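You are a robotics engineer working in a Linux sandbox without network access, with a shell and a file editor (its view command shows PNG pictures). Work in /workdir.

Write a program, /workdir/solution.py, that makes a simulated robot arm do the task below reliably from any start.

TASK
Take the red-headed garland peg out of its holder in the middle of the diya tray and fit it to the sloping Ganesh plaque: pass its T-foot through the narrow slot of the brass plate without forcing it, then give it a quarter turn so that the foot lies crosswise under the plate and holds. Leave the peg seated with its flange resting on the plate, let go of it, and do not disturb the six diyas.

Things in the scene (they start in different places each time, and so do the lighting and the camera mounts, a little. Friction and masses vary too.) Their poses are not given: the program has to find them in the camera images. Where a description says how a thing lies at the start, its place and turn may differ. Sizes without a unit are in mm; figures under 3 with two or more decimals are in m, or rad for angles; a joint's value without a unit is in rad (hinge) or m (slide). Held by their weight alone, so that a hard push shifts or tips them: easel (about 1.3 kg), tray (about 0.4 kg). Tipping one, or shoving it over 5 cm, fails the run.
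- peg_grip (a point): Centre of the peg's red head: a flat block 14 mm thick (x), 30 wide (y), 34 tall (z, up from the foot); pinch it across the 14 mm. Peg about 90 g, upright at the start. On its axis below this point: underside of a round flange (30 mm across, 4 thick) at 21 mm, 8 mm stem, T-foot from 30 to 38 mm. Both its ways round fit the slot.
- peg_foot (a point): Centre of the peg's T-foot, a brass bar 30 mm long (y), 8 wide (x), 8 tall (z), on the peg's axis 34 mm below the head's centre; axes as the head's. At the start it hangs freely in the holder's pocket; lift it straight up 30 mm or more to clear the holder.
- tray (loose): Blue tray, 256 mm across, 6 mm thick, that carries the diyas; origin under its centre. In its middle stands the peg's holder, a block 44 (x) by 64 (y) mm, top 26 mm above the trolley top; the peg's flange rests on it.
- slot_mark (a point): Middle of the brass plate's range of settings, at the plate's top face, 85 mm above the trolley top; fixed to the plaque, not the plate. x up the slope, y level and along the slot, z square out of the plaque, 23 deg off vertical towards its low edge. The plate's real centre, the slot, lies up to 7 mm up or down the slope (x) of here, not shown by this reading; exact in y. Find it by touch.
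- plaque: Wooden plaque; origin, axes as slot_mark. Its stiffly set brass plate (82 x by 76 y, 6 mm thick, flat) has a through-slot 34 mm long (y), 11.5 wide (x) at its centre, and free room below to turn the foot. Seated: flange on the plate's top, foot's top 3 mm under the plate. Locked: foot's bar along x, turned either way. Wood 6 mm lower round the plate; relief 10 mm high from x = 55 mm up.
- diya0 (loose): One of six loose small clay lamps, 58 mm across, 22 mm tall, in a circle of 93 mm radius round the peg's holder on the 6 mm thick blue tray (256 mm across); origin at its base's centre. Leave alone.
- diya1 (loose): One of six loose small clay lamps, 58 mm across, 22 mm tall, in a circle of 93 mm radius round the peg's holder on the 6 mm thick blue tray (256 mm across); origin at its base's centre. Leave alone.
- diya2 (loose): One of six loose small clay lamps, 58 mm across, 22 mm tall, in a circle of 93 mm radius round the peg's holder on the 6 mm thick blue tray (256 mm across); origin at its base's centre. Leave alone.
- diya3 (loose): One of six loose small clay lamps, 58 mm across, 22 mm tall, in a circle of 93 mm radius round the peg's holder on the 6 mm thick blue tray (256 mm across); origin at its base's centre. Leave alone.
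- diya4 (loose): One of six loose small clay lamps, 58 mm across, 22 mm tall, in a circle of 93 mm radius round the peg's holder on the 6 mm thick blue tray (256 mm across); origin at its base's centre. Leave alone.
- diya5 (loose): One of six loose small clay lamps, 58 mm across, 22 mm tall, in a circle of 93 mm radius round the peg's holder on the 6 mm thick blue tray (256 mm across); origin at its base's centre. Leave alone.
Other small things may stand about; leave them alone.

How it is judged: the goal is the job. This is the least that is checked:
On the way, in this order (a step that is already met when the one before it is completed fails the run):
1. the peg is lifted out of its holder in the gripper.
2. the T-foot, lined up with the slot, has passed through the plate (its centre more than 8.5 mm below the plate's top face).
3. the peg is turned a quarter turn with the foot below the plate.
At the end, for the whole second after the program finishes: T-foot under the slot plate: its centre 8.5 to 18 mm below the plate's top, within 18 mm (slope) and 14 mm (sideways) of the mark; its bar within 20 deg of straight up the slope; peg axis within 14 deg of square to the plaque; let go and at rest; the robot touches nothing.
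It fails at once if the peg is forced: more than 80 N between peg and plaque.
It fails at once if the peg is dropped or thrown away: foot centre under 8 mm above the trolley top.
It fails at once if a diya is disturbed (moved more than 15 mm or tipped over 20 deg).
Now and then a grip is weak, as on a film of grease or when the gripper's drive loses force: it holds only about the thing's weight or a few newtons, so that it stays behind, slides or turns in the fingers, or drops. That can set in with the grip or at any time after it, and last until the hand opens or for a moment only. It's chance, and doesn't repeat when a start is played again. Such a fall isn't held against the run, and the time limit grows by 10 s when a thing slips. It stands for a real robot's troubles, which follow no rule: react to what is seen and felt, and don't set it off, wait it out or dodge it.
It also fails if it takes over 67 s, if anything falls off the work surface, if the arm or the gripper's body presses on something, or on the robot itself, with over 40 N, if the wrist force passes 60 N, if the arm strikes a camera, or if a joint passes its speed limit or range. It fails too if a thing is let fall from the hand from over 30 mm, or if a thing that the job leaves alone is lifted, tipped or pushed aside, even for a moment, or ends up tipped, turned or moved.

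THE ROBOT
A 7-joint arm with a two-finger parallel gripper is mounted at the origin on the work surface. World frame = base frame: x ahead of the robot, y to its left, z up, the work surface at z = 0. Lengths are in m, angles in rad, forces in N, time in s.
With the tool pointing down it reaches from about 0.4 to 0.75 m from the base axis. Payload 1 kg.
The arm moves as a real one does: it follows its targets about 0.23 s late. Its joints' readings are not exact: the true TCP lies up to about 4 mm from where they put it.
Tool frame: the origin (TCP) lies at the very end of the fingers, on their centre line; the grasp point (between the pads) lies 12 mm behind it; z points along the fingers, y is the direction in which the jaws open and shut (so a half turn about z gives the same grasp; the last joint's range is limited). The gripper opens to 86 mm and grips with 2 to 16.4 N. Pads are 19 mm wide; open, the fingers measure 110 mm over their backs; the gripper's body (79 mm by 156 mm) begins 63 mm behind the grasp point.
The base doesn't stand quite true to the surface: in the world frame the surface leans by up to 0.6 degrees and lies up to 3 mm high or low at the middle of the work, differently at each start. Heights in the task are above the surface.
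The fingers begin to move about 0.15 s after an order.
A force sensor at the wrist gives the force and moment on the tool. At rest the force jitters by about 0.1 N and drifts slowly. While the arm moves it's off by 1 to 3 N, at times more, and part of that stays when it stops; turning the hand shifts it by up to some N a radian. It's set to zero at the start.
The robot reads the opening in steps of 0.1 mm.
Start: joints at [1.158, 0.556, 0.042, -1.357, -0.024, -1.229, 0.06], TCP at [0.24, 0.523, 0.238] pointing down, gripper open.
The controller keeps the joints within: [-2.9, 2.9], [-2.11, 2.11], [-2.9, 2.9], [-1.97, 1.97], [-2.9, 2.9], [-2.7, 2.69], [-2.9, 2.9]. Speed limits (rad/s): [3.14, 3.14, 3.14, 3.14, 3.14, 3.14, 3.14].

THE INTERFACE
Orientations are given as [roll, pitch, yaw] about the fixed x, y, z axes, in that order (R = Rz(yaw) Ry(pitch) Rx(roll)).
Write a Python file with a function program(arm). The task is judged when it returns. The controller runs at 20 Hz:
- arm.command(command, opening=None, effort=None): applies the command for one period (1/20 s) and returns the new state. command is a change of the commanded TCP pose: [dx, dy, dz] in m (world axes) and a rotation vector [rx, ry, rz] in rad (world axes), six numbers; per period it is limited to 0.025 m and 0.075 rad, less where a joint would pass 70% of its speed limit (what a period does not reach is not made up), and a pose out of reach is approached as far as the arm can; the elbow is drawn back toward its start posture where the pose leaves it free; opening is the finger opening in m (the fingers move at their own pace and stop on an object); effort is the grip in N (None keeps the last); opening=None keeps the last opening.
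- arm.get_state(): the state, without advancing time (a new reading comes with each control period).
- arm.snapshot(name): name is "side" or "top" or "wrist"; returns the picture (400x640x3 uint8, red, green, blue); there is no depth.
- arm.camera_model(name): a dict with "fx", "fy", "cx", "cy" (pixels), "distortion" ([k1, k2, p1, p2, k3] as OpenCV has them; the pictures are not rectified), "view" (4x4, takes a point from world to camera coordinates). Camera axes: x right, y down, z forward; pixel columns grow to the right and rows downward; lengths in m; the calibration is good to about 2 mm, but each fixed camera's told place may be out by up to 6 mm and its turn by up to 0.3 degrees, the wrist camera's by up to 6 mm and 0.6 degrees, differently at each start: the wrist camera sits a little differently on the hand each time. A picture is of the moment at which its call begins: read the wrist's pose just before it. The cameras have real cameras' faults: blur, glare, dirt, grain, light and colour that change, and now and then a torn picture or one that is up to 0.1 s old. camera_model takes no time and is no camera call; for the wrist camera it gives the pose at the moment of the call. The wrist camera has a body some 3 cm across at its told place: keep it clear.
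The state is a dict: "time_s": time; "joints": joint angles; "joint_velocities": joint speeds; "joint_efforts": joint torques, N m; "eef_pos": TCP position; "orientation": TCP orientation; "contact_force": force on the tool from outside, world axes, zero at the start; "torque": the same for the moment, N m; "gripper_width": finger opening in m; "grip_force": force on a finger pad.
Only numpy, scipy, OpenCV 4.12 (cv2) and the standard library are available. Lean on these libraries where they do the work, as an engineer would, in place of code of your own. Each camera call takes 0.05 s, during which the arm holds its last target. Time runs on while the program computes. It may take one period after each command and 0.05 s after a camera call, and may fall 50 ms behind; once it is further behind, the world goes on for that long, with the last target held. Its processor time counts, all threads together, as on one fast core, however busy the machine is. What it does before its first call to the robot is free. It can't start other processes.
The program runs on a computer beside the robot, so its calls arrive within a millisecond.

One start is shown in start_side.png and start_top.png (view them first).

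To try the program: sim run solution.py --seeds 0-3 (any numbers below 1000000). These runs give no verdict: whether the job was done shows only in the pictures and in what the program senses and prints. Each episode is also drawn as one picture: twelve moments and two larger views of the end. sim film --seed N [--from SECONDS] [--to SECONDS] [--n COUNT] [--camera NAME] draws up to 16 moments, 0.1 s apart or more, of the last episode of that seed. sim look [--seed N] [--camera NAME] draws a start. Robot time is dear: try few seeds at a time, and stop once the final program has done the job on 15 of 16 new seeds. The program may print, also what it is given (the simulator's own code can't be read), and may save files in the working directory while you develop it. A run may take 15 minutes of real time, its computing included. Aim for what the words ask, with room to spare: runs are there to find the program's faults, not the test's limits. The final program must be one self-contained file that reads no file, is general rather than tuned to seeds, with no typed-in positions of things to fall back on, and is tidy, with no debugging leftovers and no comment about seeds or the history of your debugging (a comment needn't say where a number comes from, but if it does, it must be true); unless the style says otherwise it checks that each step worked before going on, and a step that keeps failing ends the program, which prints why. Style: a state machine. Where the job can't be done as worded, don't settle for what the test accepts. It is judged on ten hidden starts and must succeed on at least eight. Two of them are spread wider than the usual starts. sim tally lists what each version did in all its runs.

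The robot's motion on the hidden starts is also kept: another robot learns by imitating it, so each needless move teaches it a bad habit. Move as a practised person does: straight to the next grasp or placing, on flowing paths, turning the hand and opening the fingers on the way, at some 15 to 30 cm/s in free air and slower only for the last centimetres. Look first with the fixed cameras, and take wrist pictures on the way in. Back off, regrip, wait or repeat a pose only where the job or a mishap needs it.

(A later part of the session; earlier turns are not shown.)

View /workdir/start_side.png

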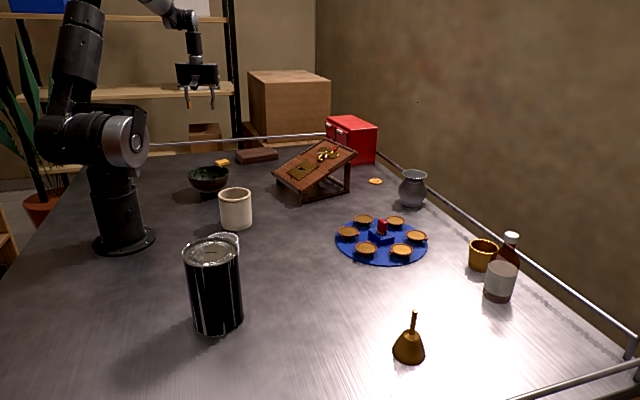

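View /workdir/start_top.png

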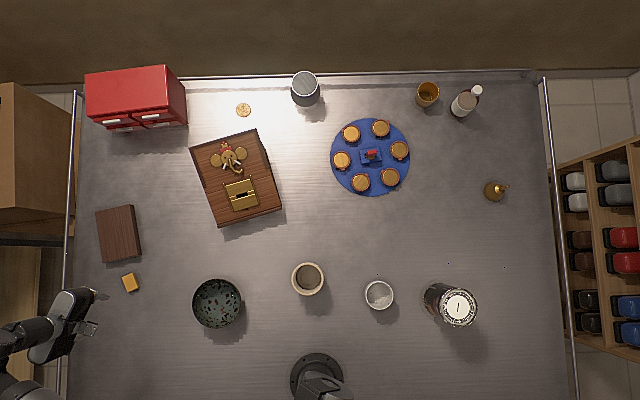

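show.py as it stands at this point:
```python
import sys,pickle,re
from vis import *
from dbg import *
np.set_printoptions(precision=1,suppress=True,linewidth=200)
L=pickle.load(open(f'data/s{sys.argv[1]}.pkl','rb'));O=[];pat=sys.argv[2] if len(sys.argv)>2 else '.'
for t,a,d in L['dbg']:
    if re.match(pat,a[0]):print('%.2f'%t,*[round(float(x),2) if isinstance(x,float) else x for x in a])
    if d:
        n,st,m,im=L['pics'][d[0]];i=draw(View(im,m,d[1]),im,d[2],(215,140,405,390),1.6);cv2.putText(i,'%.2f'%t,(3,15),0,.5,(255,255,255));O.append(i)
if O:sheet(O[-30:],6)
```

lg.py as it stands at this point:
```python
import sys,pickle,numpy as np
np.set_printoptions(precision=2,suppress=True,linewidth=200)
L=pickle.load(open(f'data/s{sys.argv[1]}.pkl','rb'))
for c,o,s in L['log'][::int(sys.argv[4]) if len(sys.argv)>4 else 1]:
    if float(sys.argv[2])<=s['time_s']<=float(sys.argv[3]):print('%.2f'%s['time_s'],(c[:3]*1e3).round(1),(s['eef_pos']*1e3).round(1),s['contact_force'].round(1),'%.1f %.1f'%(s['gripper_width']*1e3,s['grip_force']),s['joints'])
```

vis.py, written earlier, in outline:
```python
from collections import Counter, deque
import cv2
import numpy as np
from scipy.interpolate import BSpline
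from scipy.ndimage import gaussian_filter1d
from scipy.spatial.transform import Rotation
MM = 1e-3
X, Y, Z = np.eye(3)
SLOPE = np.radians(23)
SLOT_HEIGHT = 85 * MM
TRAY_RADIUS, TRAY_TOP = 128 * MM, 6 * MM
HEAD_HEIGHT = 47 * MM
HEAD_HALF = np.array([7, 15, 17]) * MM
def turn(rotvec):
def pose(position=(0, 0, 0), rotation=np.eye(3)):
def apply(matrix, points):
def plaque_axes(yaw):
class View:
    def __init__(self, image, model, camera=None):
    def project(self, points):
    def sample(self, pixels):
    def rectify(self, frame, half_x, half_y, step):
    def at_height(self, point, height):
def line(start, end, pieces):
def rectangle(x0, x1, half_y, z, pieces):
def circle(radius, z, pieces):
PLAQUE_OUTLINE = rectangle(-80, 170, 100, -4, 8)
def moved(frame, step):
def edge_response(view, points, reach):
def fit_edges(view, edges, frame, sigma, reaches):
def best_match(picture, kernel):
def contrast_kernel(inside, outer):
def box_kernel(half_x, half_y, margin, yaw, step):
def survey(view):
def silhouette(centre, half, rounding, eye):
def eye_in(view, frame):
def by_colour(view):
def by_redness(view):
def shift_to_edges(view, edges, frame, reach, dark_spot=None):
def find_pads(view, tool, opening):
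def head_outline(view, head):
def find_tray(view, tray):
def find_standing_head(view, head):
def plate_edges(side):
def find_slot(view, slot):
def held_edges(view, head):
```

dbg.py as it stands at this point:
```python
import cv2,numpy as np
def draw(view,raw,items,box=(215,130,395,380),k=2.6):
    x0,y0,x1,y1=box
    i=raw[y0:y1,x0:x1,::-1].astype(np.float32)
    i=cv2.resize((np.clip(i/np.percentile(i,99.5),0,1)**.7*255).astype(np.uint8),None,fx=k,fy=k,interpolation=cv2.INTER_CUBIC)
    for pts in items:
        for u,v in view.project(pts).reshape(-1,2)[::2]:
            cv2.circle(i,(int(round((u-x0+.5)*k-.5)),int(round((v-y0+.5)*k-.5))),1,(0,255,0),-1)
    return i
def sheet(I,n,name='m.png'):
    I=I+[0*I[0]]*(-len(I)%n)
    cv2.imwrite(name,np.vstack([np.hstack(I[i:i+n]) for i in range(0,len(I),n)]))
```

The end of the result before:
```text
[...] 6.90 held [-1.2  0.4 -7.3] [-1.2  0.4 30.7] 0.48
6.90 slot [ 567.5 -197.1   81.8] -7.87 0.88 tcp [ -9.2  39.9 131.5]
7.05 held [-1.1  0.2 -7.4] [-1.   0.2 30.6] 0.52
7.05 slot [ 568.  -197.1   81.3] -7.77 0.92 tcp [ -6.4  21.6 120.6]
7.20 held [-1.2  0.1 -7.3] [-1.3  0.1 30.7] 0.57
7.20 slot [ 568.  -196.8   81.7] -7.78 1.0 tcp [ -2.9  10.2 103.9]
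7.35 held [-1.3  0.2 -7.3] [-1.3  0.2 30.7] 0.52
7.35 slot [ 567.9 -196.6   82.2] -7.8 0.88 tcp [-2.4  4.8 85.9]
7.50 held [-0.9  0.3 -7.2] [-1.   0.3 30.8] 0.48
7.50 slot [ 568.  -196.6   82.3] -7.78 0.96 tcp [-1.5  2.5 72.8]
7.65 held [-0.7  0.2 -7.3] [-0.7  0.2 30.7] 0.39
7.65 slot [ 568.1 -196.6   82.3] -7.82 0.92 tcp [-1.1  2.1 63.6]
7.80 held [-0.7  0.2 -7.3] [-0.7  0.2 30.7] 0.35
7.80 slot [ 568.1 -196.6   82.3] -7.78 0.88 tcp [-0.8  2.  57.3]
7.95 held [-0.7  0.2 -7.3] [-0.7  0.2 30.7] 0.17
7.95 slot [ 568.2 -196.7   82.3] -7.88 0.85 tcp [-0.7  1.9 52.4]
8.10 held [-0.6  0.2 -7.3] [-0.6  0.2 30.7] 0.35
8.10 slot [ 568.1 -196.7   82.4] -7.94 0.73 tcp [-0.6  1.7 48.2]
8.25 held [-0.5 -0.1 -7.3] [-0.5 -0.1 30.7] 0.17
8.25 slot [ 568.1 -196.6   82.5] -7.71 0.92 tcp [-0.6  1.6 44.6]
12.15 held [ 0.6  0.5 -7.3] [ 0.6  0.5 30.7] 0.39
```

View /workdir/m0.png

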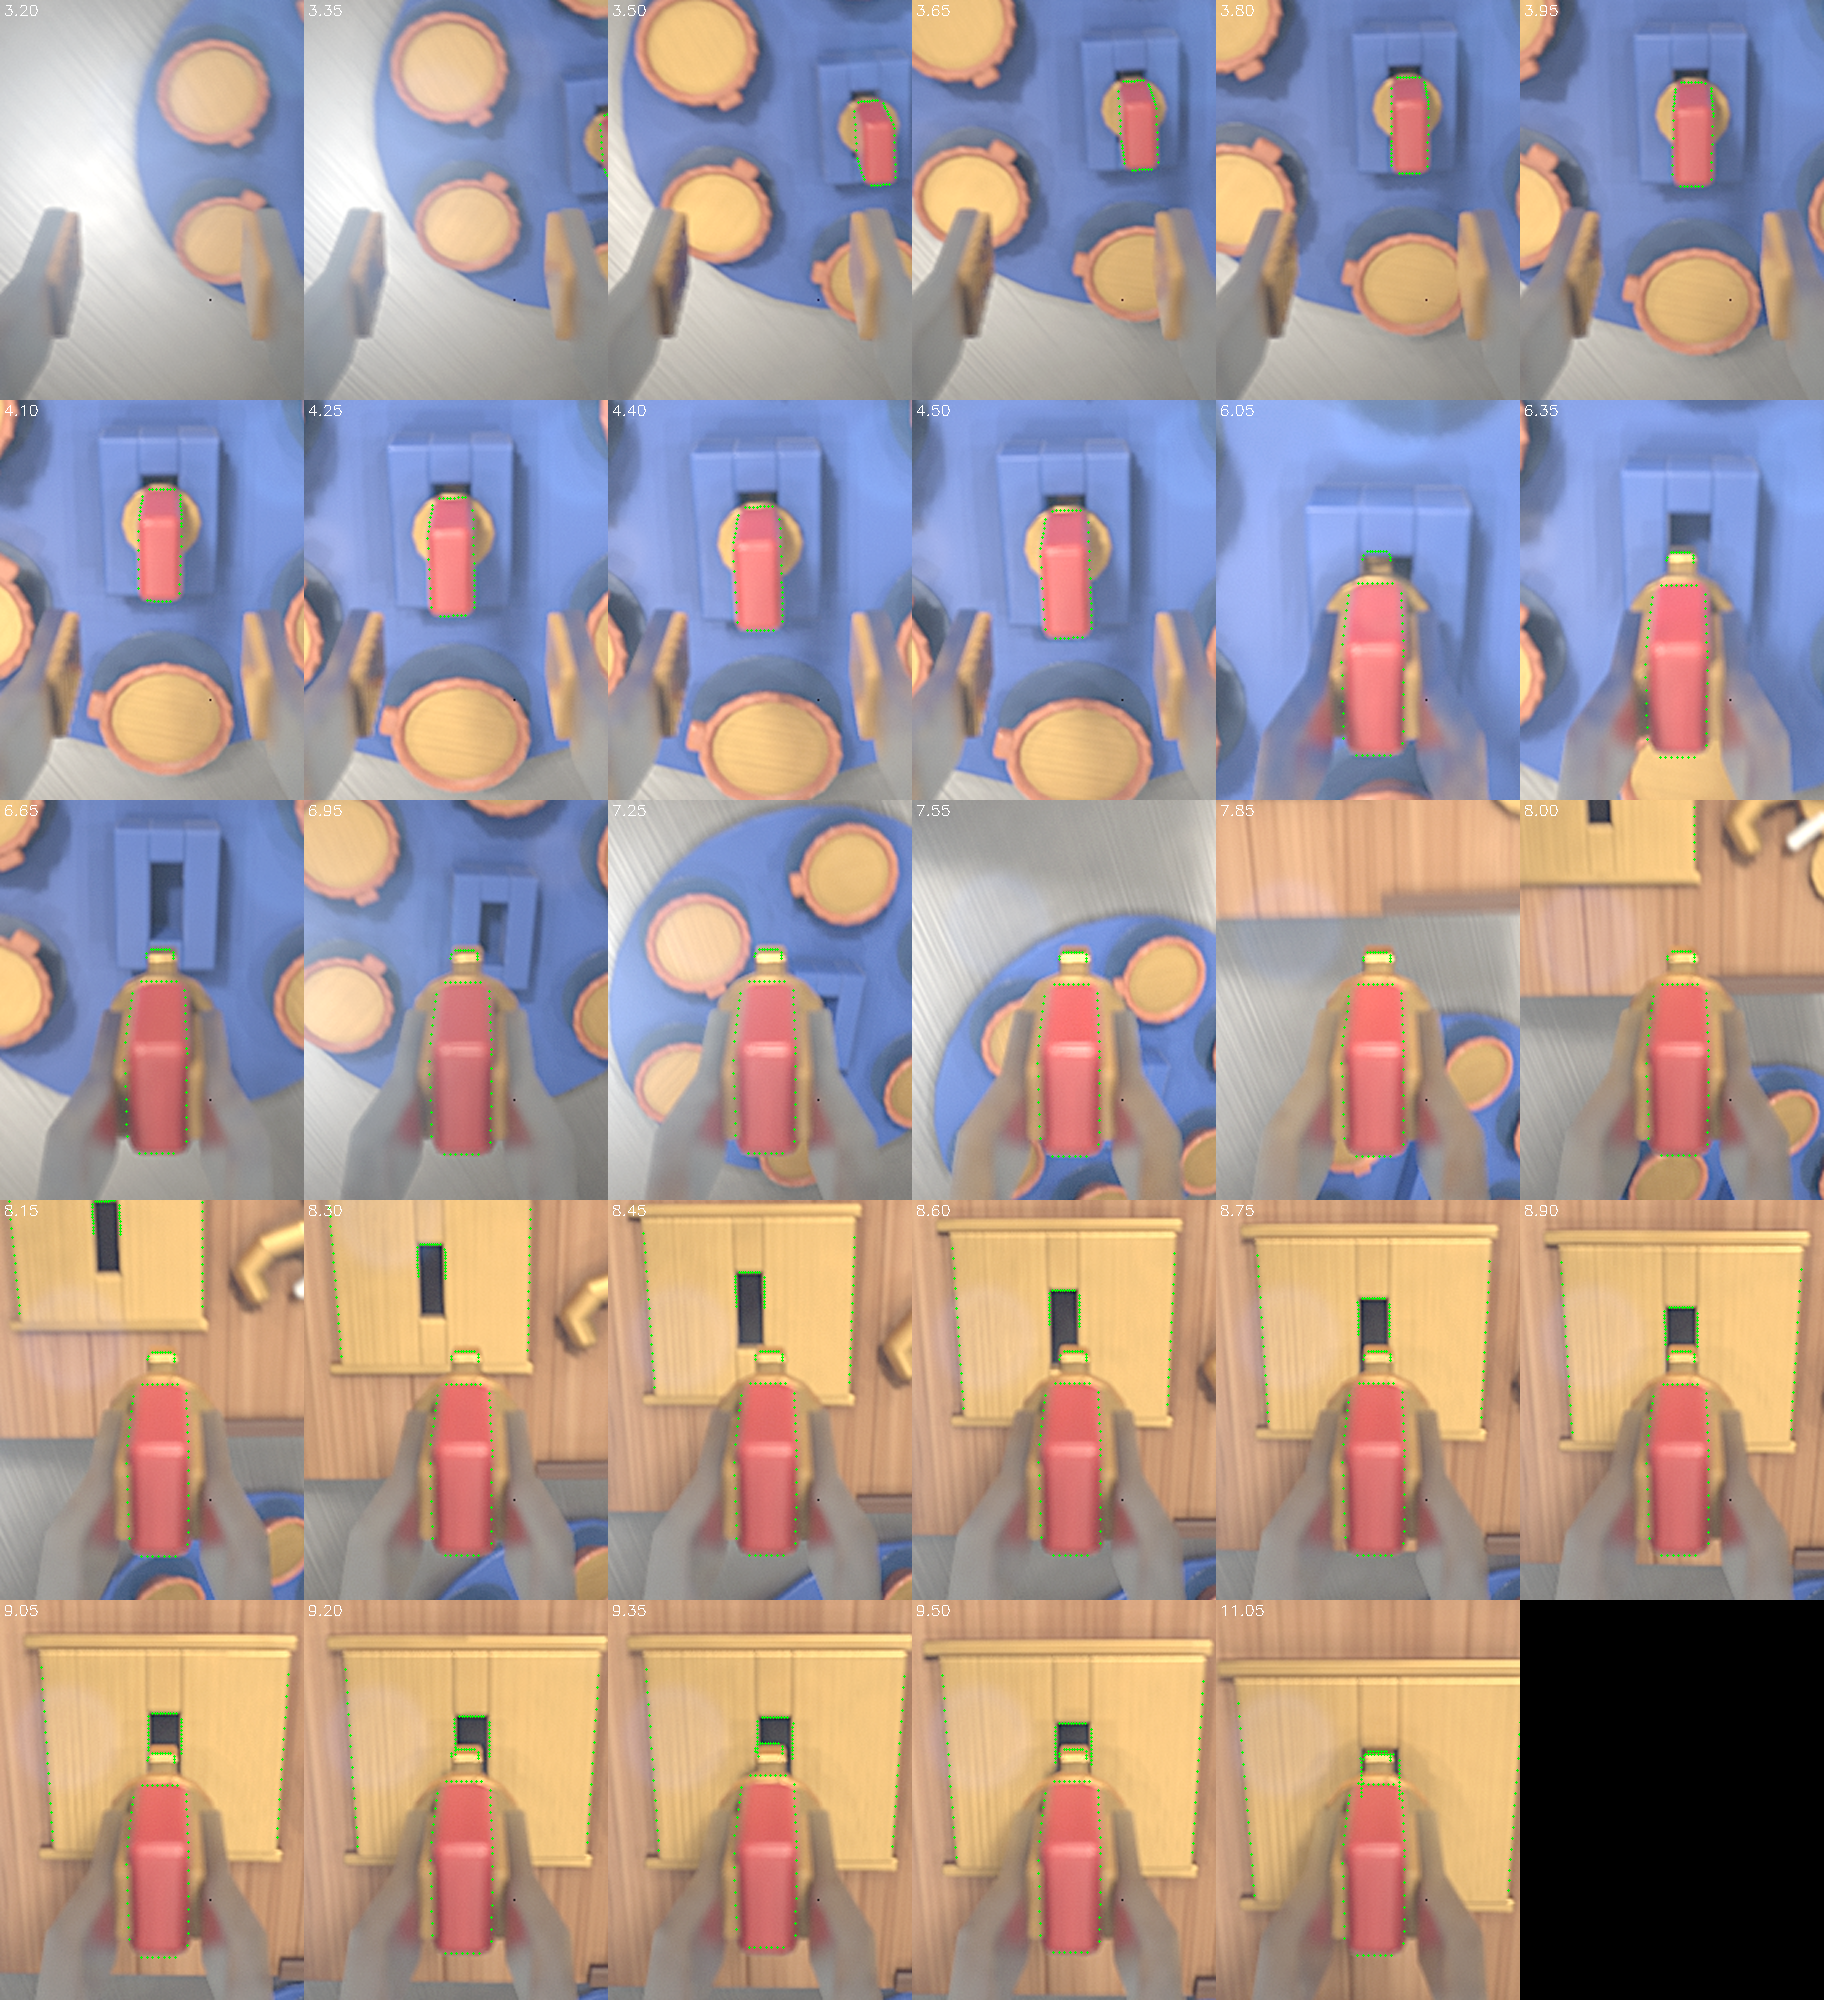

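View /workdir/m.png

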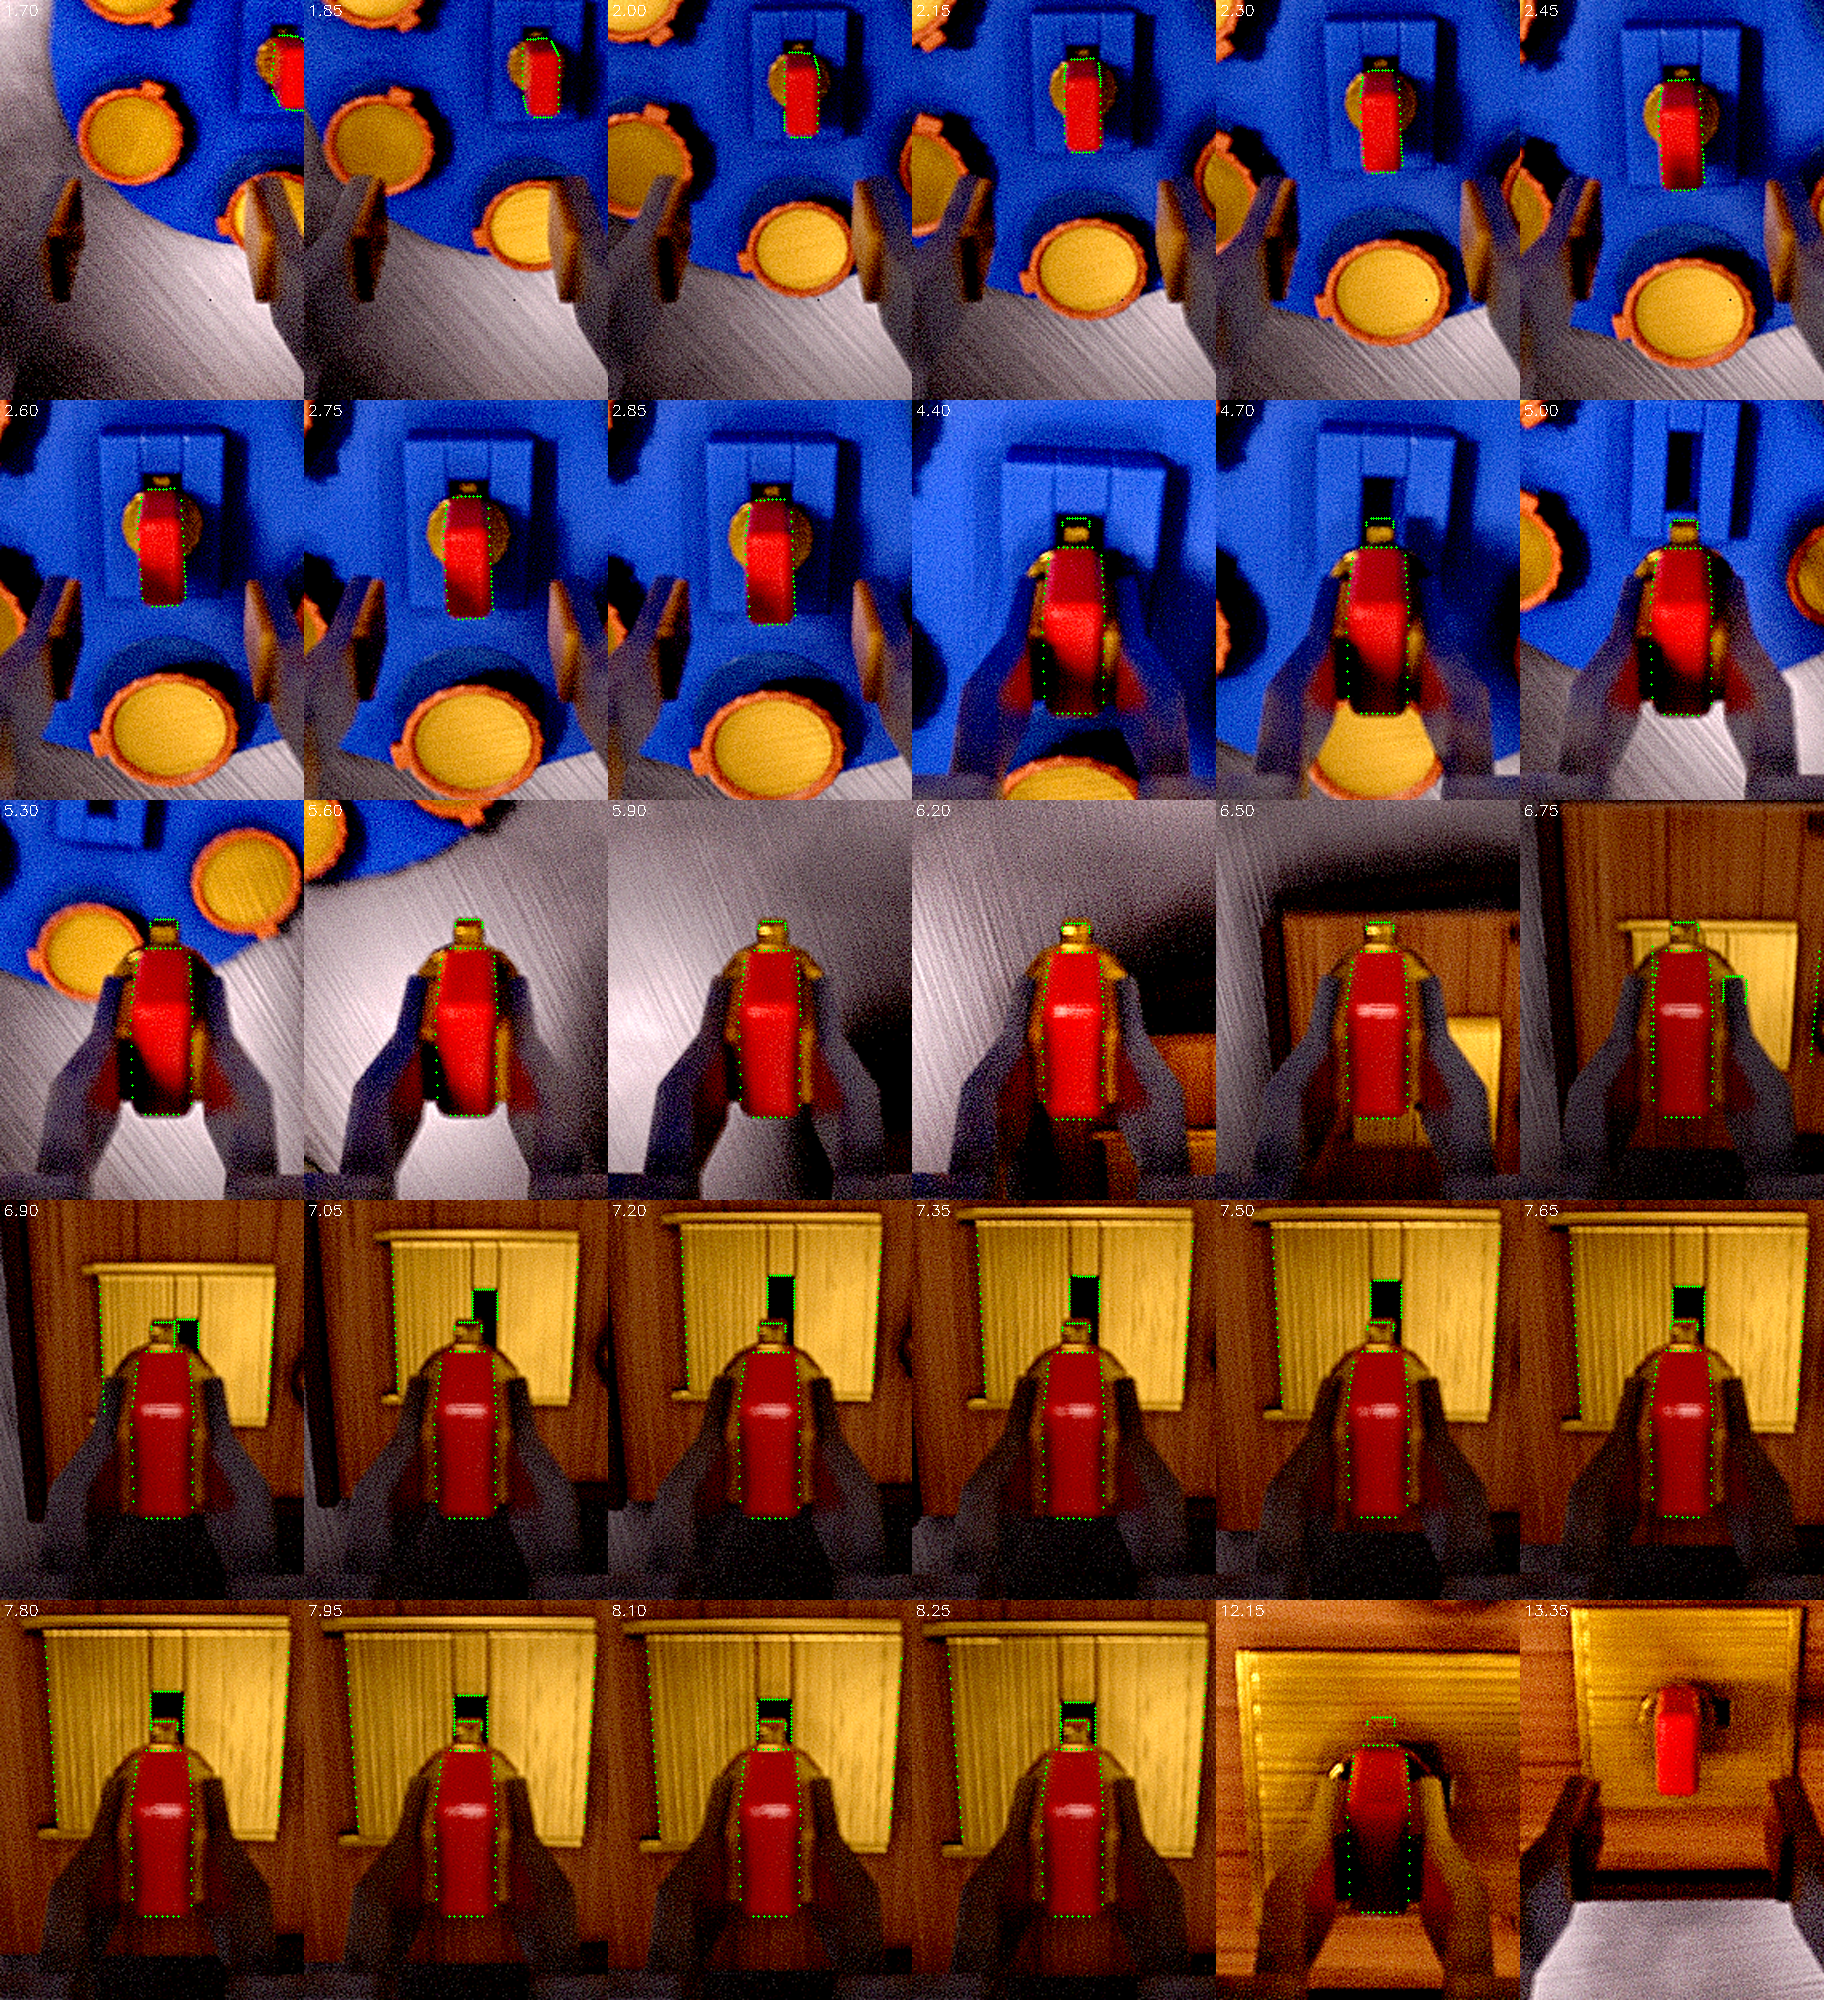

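```bash
cd /workdir; python3 show.py 5 'ins|turn' | awk 'NR%2==0 || (NR>24&&NR<40)'; python3 lg.py 2 5.4 6.3;python3 lg.py 2 8.7 10.4 2; cat > t5.py <<'E'
import pickle
from vis import *
from dbg import *
O=[]
for s,ts in ((2,(6.35,7.55,9.5)),(5,(5.3,5.6,8.25))):
  L=pickle.load(open(f'data/s{s}.pkl','rb'))
  for t in ts:
    n,st,m,im=min(L['pics'],key=lambda p:abs(p[1]['time_s']+.05-t));O.append(draw(View(im,m),im,[],(280,205,360,375),3.8))
  for t in ts:
    n,st,m,im=min(L['pics'],key=lambda p:abs(p[1]['time_s']+.05-t));O.append(draw(View(im,m),by_redness(View(im,m)).image,[],(280,205,360,375),3.8))
sheet(O,6)
E
python3 t5.py
```

View /workdir/m.png

```text
8.65 ins 1.0 [-0.3 -0.5  6.5] [ 0.1  0.2 -0. ]
8.75 ins -0.5 [-0.3 -0.7  4.7] [ 0.5 -0.4 -0.1]
8.85 ins -2.0 [-0.2 -0.1  2.7] [ 0.1 -0.4  0.3]
8.95 ins -3.5 [-0.1  0.2  0.9] [-0.2  0.   0.5]
9.05 ins -5.0 [ 0.   0.6 -0.9] [-0.2 -0.3  0.2]
9.15 ins -6.5 [ 0.2  0.3 -2.6] [ 0.1 -0.4  0.6]
9.25 ins -8.0 [-0.   0.3 -4.2] [-0.1 -0.5  0.4]
9.35 ins -9.5 [ 0.2  0.4 -5.7] [ 0.4 -0.6  0.5]
9.45 ins -11.0 [ 0.3  0.4 -7.2] [-0.5 -1.1  0.2]
9.55 ins -12.5 [ 0.2  0.4 -8.7] [-0.2 -1.2  0.2]
9.65 ins -14.0 [  0.2   0.4 -10.3] [ 0.4 -1.6  0.6]
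9.75 ins -15.5 [  0.2   0.4 -11.8] [-0.  -1.8  0.2]
9.80 ins -16.25 [  0.2   0.5 -12.5] [ 0.1 -1.9  0.4]
9.85 ins -17.0 [  0.2   0.5 -13.3] [ 0.1 -1.7  0.6]
9.90 ins -17.75 [  0.2   0.5 -14. ] [-0.2 -1.1  0.6]
9.95 ins -18.5 [  0.1   0.8 -14.8] [-0.  -1.   0.2]
10.00 ins -19.25 [ -0.2   2.  -15.8] [-0.4 -0.3  0.5]
10.05 ins -20.0 [ -0.3   2.9 -16.7] [-0.1  0.2  0.4]
10.10 ins -20.75 [ -0.1   2.6 -17.4] [-0.1  0.2  0.3]
10.15 ins -21.5 [  0.    1.9 -18. ] [0.2 0.1 4.6]
10.20 turn [  0.3   1.7 -18. ] [-0.7 -0.2  6.3] 13.91
10.25 turn [  0.3   1.7 -18.1] [-0.9  0.7  9.4] 13.91
10.30 turn [  0.6   1.7 -18.2] [-0.9 -0.1  7.9] 13.91
10.35 turn [  0.7   1.7 -18.2] [-0.9  0.1  8.1] 13.91
10.40 turn [  0.8   1.8 -18.2] [-1.6 -1.5  7.8] 13.91
10.45 turn [  1.4   2.3 -18.2] [-1.4 -0.7  6.9] 13.91
10.50 turn [  2.1   3.3 -18.1] [-0.5 -0.1  3.8] 13.91
10.55 turn [  2.1   4.3 -18.1] [-0.5 -0.2  1.8] 13.91
10.65 turn [  2.    4.6 -18. ] [-0.7  0.2  0.7] 13.91
10.75 turn [  1.9   4.4 -18. ] [0.1 0.2 1.2] 13.91
10.85 turn [  1.9   4.4 -18. ] [-0.2 -0.4  1.7] 13.91
10.95 turn [  1.8   4.2 -18. ] [-0.2  0.1  2.6] 13.91
11.05 turn [  1.7   4.1 -18. ] [0.3 0.  3.5] 13.91
11.15 turn [  1.6   3.9 -18. ] [ 0.1 -0.1  2.9] 13.91
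11.25 turn [  1.5   3.8 -17.9] [-0.8  0.3  4.2] 13.91
11.35 turn [  1.4   3.6 -17.9] [-0.2 -0.6  4.7] 13.91
11.45 turn [  1.4   3.5 -17.9] [-1.3 -0.3  6. ] 13.91
11.55 turn [  1.3   3.4 -17.9] [-0.6 -1.   6.1] 13.91
11.65 turn [  1.3   3.4 -17.9] [ 0.3 -0.4  6.5] 13.91
11.75 turn [  1.3   3.3 -17.9] [-1.6 -1.2  5.9] 13.91
11.85 turn [  1.3   3.3 -17.8] [-0.5 -1.2  7.3] 13.91
11.95 turn [  1.3   3.2 -17.8] [-1.  -0.8  6.7] 13.91
12.05 turn [  1.2   3.2 -17.8] [-0.5 -0.3  6.6] 13.91
5.40 [ 0.  0. -0.] [ 653.1 -209.9   34.5] [-0.3  0.2  0.1] 25.1 0.0 [-0.31  0.99  0.07 -1.12 -0.06 -1.03 -1.27]
5.45 [ 0.   0.1 -0.1] [ 653.1 -210.1   34.3] [-0.  -0.2  0.1] 19.9 0.0 [-0.31  0.99  0.07 -1.12 -0.07 -1.03 -1.27]
5.50 [0. 0. 0.] [ 653.1 -210.1   34.1] [-0.3 -0.1  0.1] 16.2 0.2 [-0.31  0.99  0.07 -1.12 -0.07 -1.03 -1.27]
5.55 [0. 0. 0.] [ 653.  -210.1   34.1] [-0.8  0.1 -0.4] 13.9 16.4 [-0.31  0.99  0.07 -1.12 -0.07 -1.03 -1.27]
5.60 [ 0.  -0.   1.1] [ 653.1 -210.1   34. ] [-0.5  0.4  1.8] 13.9 16.4 [-0.31  0.99  0.07 -1.12 -0.07 -1.03 -1.27]
5.65 [ 0.  -0.   1.1] [ 653.1 -210.2   34. ] [-0.5  0.5  1.4] 13.9 16.4 [-0.31  0.99  0.07 -1.12 -0.07 -1.03 -1.26]
5.70 [0.  0.  1.5] [ 653.1 -210.2   34. ] [-0.5  0.3  2.3] 13.9 16.4 [-0.31  0.99  0.07 -1.12 -0.07 -1.03 -1.26]
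5.75 [-0.   0.   2.1] [ 653.1 -210.2   34. ] [-0.8  0.1  2.5] 13.9 16.4 [-0.31  0.99  0.07 -1.12 -0.07 -1.03 -1.26]
5.80 [0.  0.  2.8] [ 653.1 -210.2   34. ] [-0.8  0.3  2.7] 13.9 16.4 [-0.31  0.99  0.07 -1.12 -0.07 -1.03 -1.26]
5.85 [ 0.  -0.   3.5] [ 653.2 -210.2   34. ] [-0.4 -0.1  2.3] 13.9 16.4 [-0.31  0.99  0.07 -1.12 -0.07 -1.03 -1.26]
5.90 [-0.   0.   4.2] [ 653.1 -210.2   34. ] [ 1.  -0.5  0.9] 13.9 16.4 [-0.31  0.99  0.07 -1.12 -0.07 -1.03 -1.26]
5.95 [0.  0.  5.1] [ 651.  -209.4   34.1] [-0.5 -0.1 -2. ] 13.9 16.4 [-0.31  0.99  0.08 -1.13 -0.07 -1.03 -1.26]
6.00 [ 0.  -0.   6.2] [ 649.3 -208.7   35.7] [-0.9 -0.1 -2.4] 13.9 16.4 [-0.31  0.99  0.08 -1.13 -0.07 -1.04 -1.26]
6.10 [-0.   0.   7.5] [ 649.5 -209.    45.1] [-0.6  0.2 -1.3] 13.9 16.4 [-0.31  0.98  0.08 -1.12 -0.07 -1.05 -1.26]
6.15 [ 0.  -0.  14.8] [ 649.8 -209.2   50.2] [-0.4  0.8 -1.2] 13.9 16.4 [-0.31  0.97  0.08 -1.12 -0.07 -1.06 -1.26]
6.20 [-0.  0. 11.] [ 650.3 -209.3   55.1] [ 0.9  0.3 -2.2] 13.9 16.4 [-0.31  0.96  0.08 -1.12 -0.07 -1.07 -1.26]
6.25 [ 0.   0.  12.4] [ 649.8 -209.    61.3] [-0.6 -1.  -2. ] 13.9 16.4 [-0.31  0.96  0.08 -1.12 -0.07 -1.08 -1.26]
6.30 [-0.   0.  13.7] [ 650.2 -209.1   70.1] [ 0.8 -0.1 -2.3] 13.9 16.4 [-0.31  0.95  0.08 -1.11 -0.07 -1.1  -1.26]
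8.70 [ 1.4 -0.4 -3.3] [604.7 156.4 148.6] [ 0.5 -0.2 -1.2] 13.9 16.4 [ 0.53  0.64 -0.19 -1.68 -0.25 -0.52 -0.73]
8.85 [ 1.1 -0.3 -2.7] [606.6 156.7 141.3] [-0.1  0.1 -0.7] 13.9 16.4 [ 0.53  0.65 -0.19 -1.68 -0.25 -0.51 -0.73]
9.00 [ 1.  -0.2 -2.2] [607.7 156.5 135.3] [-0.5  0.1 -0.7] 13.9 16.4 [ 0.53  0.66 -0.19 -1.68 -0.25 -0.5  -0.73]
9.15 [ 0.9 -0.1 -1.7] [608.5 155.4 130.2] [ 0.6 -0.6 -1.2] 13.9 16.4 [ 0.53  0.67 -0.19 -1.68 -0.24 -0.49 -0.73]
9.30 [ 0.8  0.1 -1.3] [610.  153.9 126.5] [ 0.2 -0.3 -1.1] 13.9 16.4 [ 0.53  0.68 -0.2  -1.67 -0.24 -0.49 -0.73]
9.45 [ 0.5  0.  -1.3] [612.8 154.2 124.7] [ 0.1  0.2 -1. ] 13.9 16.4 [ 0.52  0.69 -0.2  -1.67 -0.24 -0.48 -0.73]
9.60 [ 0.2  0.1 -0.8] [614.4 154.3 122.6] [ 0.1 -0.5 -1.1] 13.9 16.4 [ 0.52  0.69 -0.2  -1.67 -0.24 -0.48 -0.73]
9.70 [ 0.3  0.  -0.9] [615.1 154.  121.6] [ 0.1 -0.2 -0.6] 13.9 16.4 [ 0.52  0.7  -0.2  -1.66 -0.23 -0.47 -0.74]
9.80 [ 0.2  0.1 -0.7] [616.  153.2 120.5] [ 0.1 -0.4 -0.8] 13.9 16.4 [ 0.52  0.7  -0.2  -1.66 -0.23 -0.47 -0.74]
9.90 [-0.   0.2 -0.2] [616.5 152.9 118.8] [-0.1 -0.  -0.9] 13.9 16.4 [ 0.52  0.71 -0.2  -1.66 -0.23 -0.47 -0.74]
10.00 [-0.   0.2 -0.2] [616.9 152.6 117.5] [-0.3 -0.1 -0.6] 13.9 16.4 [ 0.53  0.71 -0.21 -1.66 -0.23 -0.47 -0.74]
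10.10 [-0.   0.2 -0.1] [616.9 153.7 116.9] [ 0.  -0.1 -1.2] 13.9 16.4 [ 0.53  0.71 -0.21 -1.66 -0.23 -0.47 -0.74]
10.20 [ 0.   0.  -0.1] [616.8 155.1 116.4] [-0.3 -0.3 -0.8] 13.9 16.4 [ 0.53  0.71 -0.21 -1.66 -0.22 -0.47 -0.74]
10.30 [ 0.3 -0.1 -0.8] [616.7 155.7 116.1] [ 0.1 -0.3 -1.2] 13.9 16.4 [ 0.53  0.71 -0.21 -1.66 -0.22 -0.47 -0.74]
10.40 [ 0.3 -0.2 -0.8] [616.7 156.1 115.8] [-0.4 -0.  -1. ] 13.9 16.4 [ 0.53  0.71 -0.21 -1.66 -0.22 -0.47 -0.74]
```

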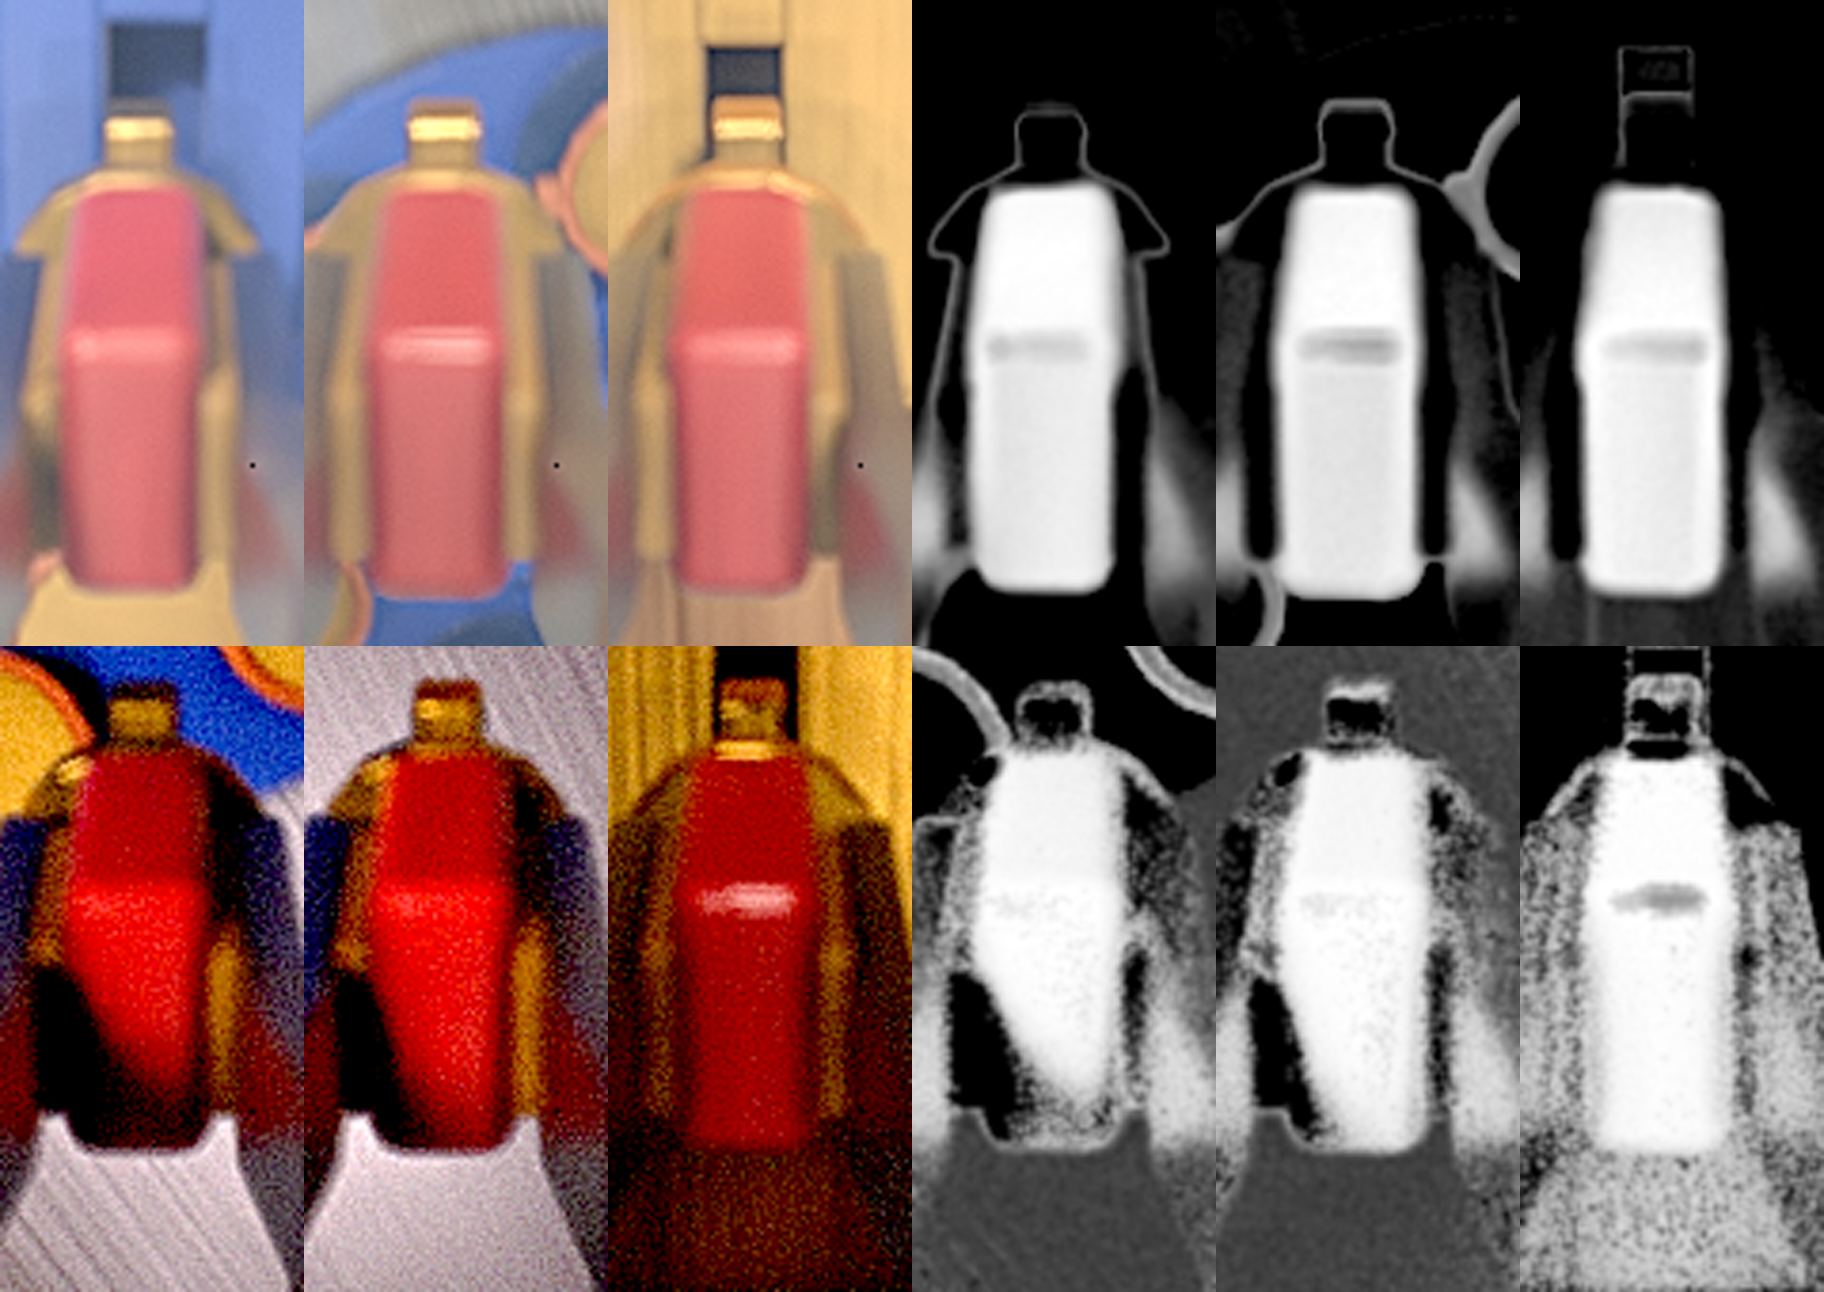

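```bash
cd /workdir; python3 -c "import matplotlib; print(matplotlib.__version__)"; cat > tr.py <<'E'
import sys,pickle
from vis import *
rows=[]
for s in sys.argv[1:]:
    L=pickle.load(open(f'data/s{s}.pkl','rb'));s0=L['pics'][0][1]
    t=np.array([l[2]['time_s'] for l in L['log']]);P=np.array([l[2]['eef_pos'] for l in L['log']]);C=s0['eef_pos']+np.cumsum([l[0][:3] for l in L['log']],0)
    tt=np.arange(0,t[-1]+.01,.05);Cs=C[np.clip(np.searchsorted(t,tt+.01)-1,0,None)]
    e=Cs[0].copy();E=[]
    for i in range(len(tt)): e+=.33*(Cs[max(i-2,0)]-e);E.append(e.copy())
    E=np.array(E)[np.round(t/.05).astype(int)];R=(P-E)*1e3
    im=np.full((300,1700,3),255,np.uint8)
    for y in range(-6,7):cv2.line(im,(0,150-y*24),(1700,150-y*24),(220,)*3 if y else (0,)*3)
    for x in range(17):cv2.line(im,(x*110,0),(x*110,300),(220,)*3);cv2.putText(im,str(x),(x*110,295),0,.4,(0,0,0))
    i2=im.copy()
    for k,c in enumerate([(0,0,255),(0,160,0),(255,0,0)]):cv2.polylines(im,[np.c_[t*110,150-R[:,k]*24].astype(np.int32)],0,c,1,16)
    V=np.array([l[2]['joint_velocities'] for l in L['log']])
    for k,c in enumerate([(0,0,255),(0,160,0),(255,0,0),(0,180,220),(200,0,200),(100,100,100)]):cv2.polylines(i2,[np.c_[t*110,150-V[:,k]*1200].astype(np.int32)],0,c,1,16)
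    rows+=[im,i2]
cv2.imwrite('m.png',np.vstack(rows))
E
python3 tr.py 2 5
```

View /workdir/m.png

```text
Traceback (most recent call last):
  File "<string>", line 1, in <module>
    import matplotlib; print(matplotlib.__version__)
    ^^^^^^^^^^^^^^^^^
ModuleNotFoundError: No module named 'matplotlib'
```

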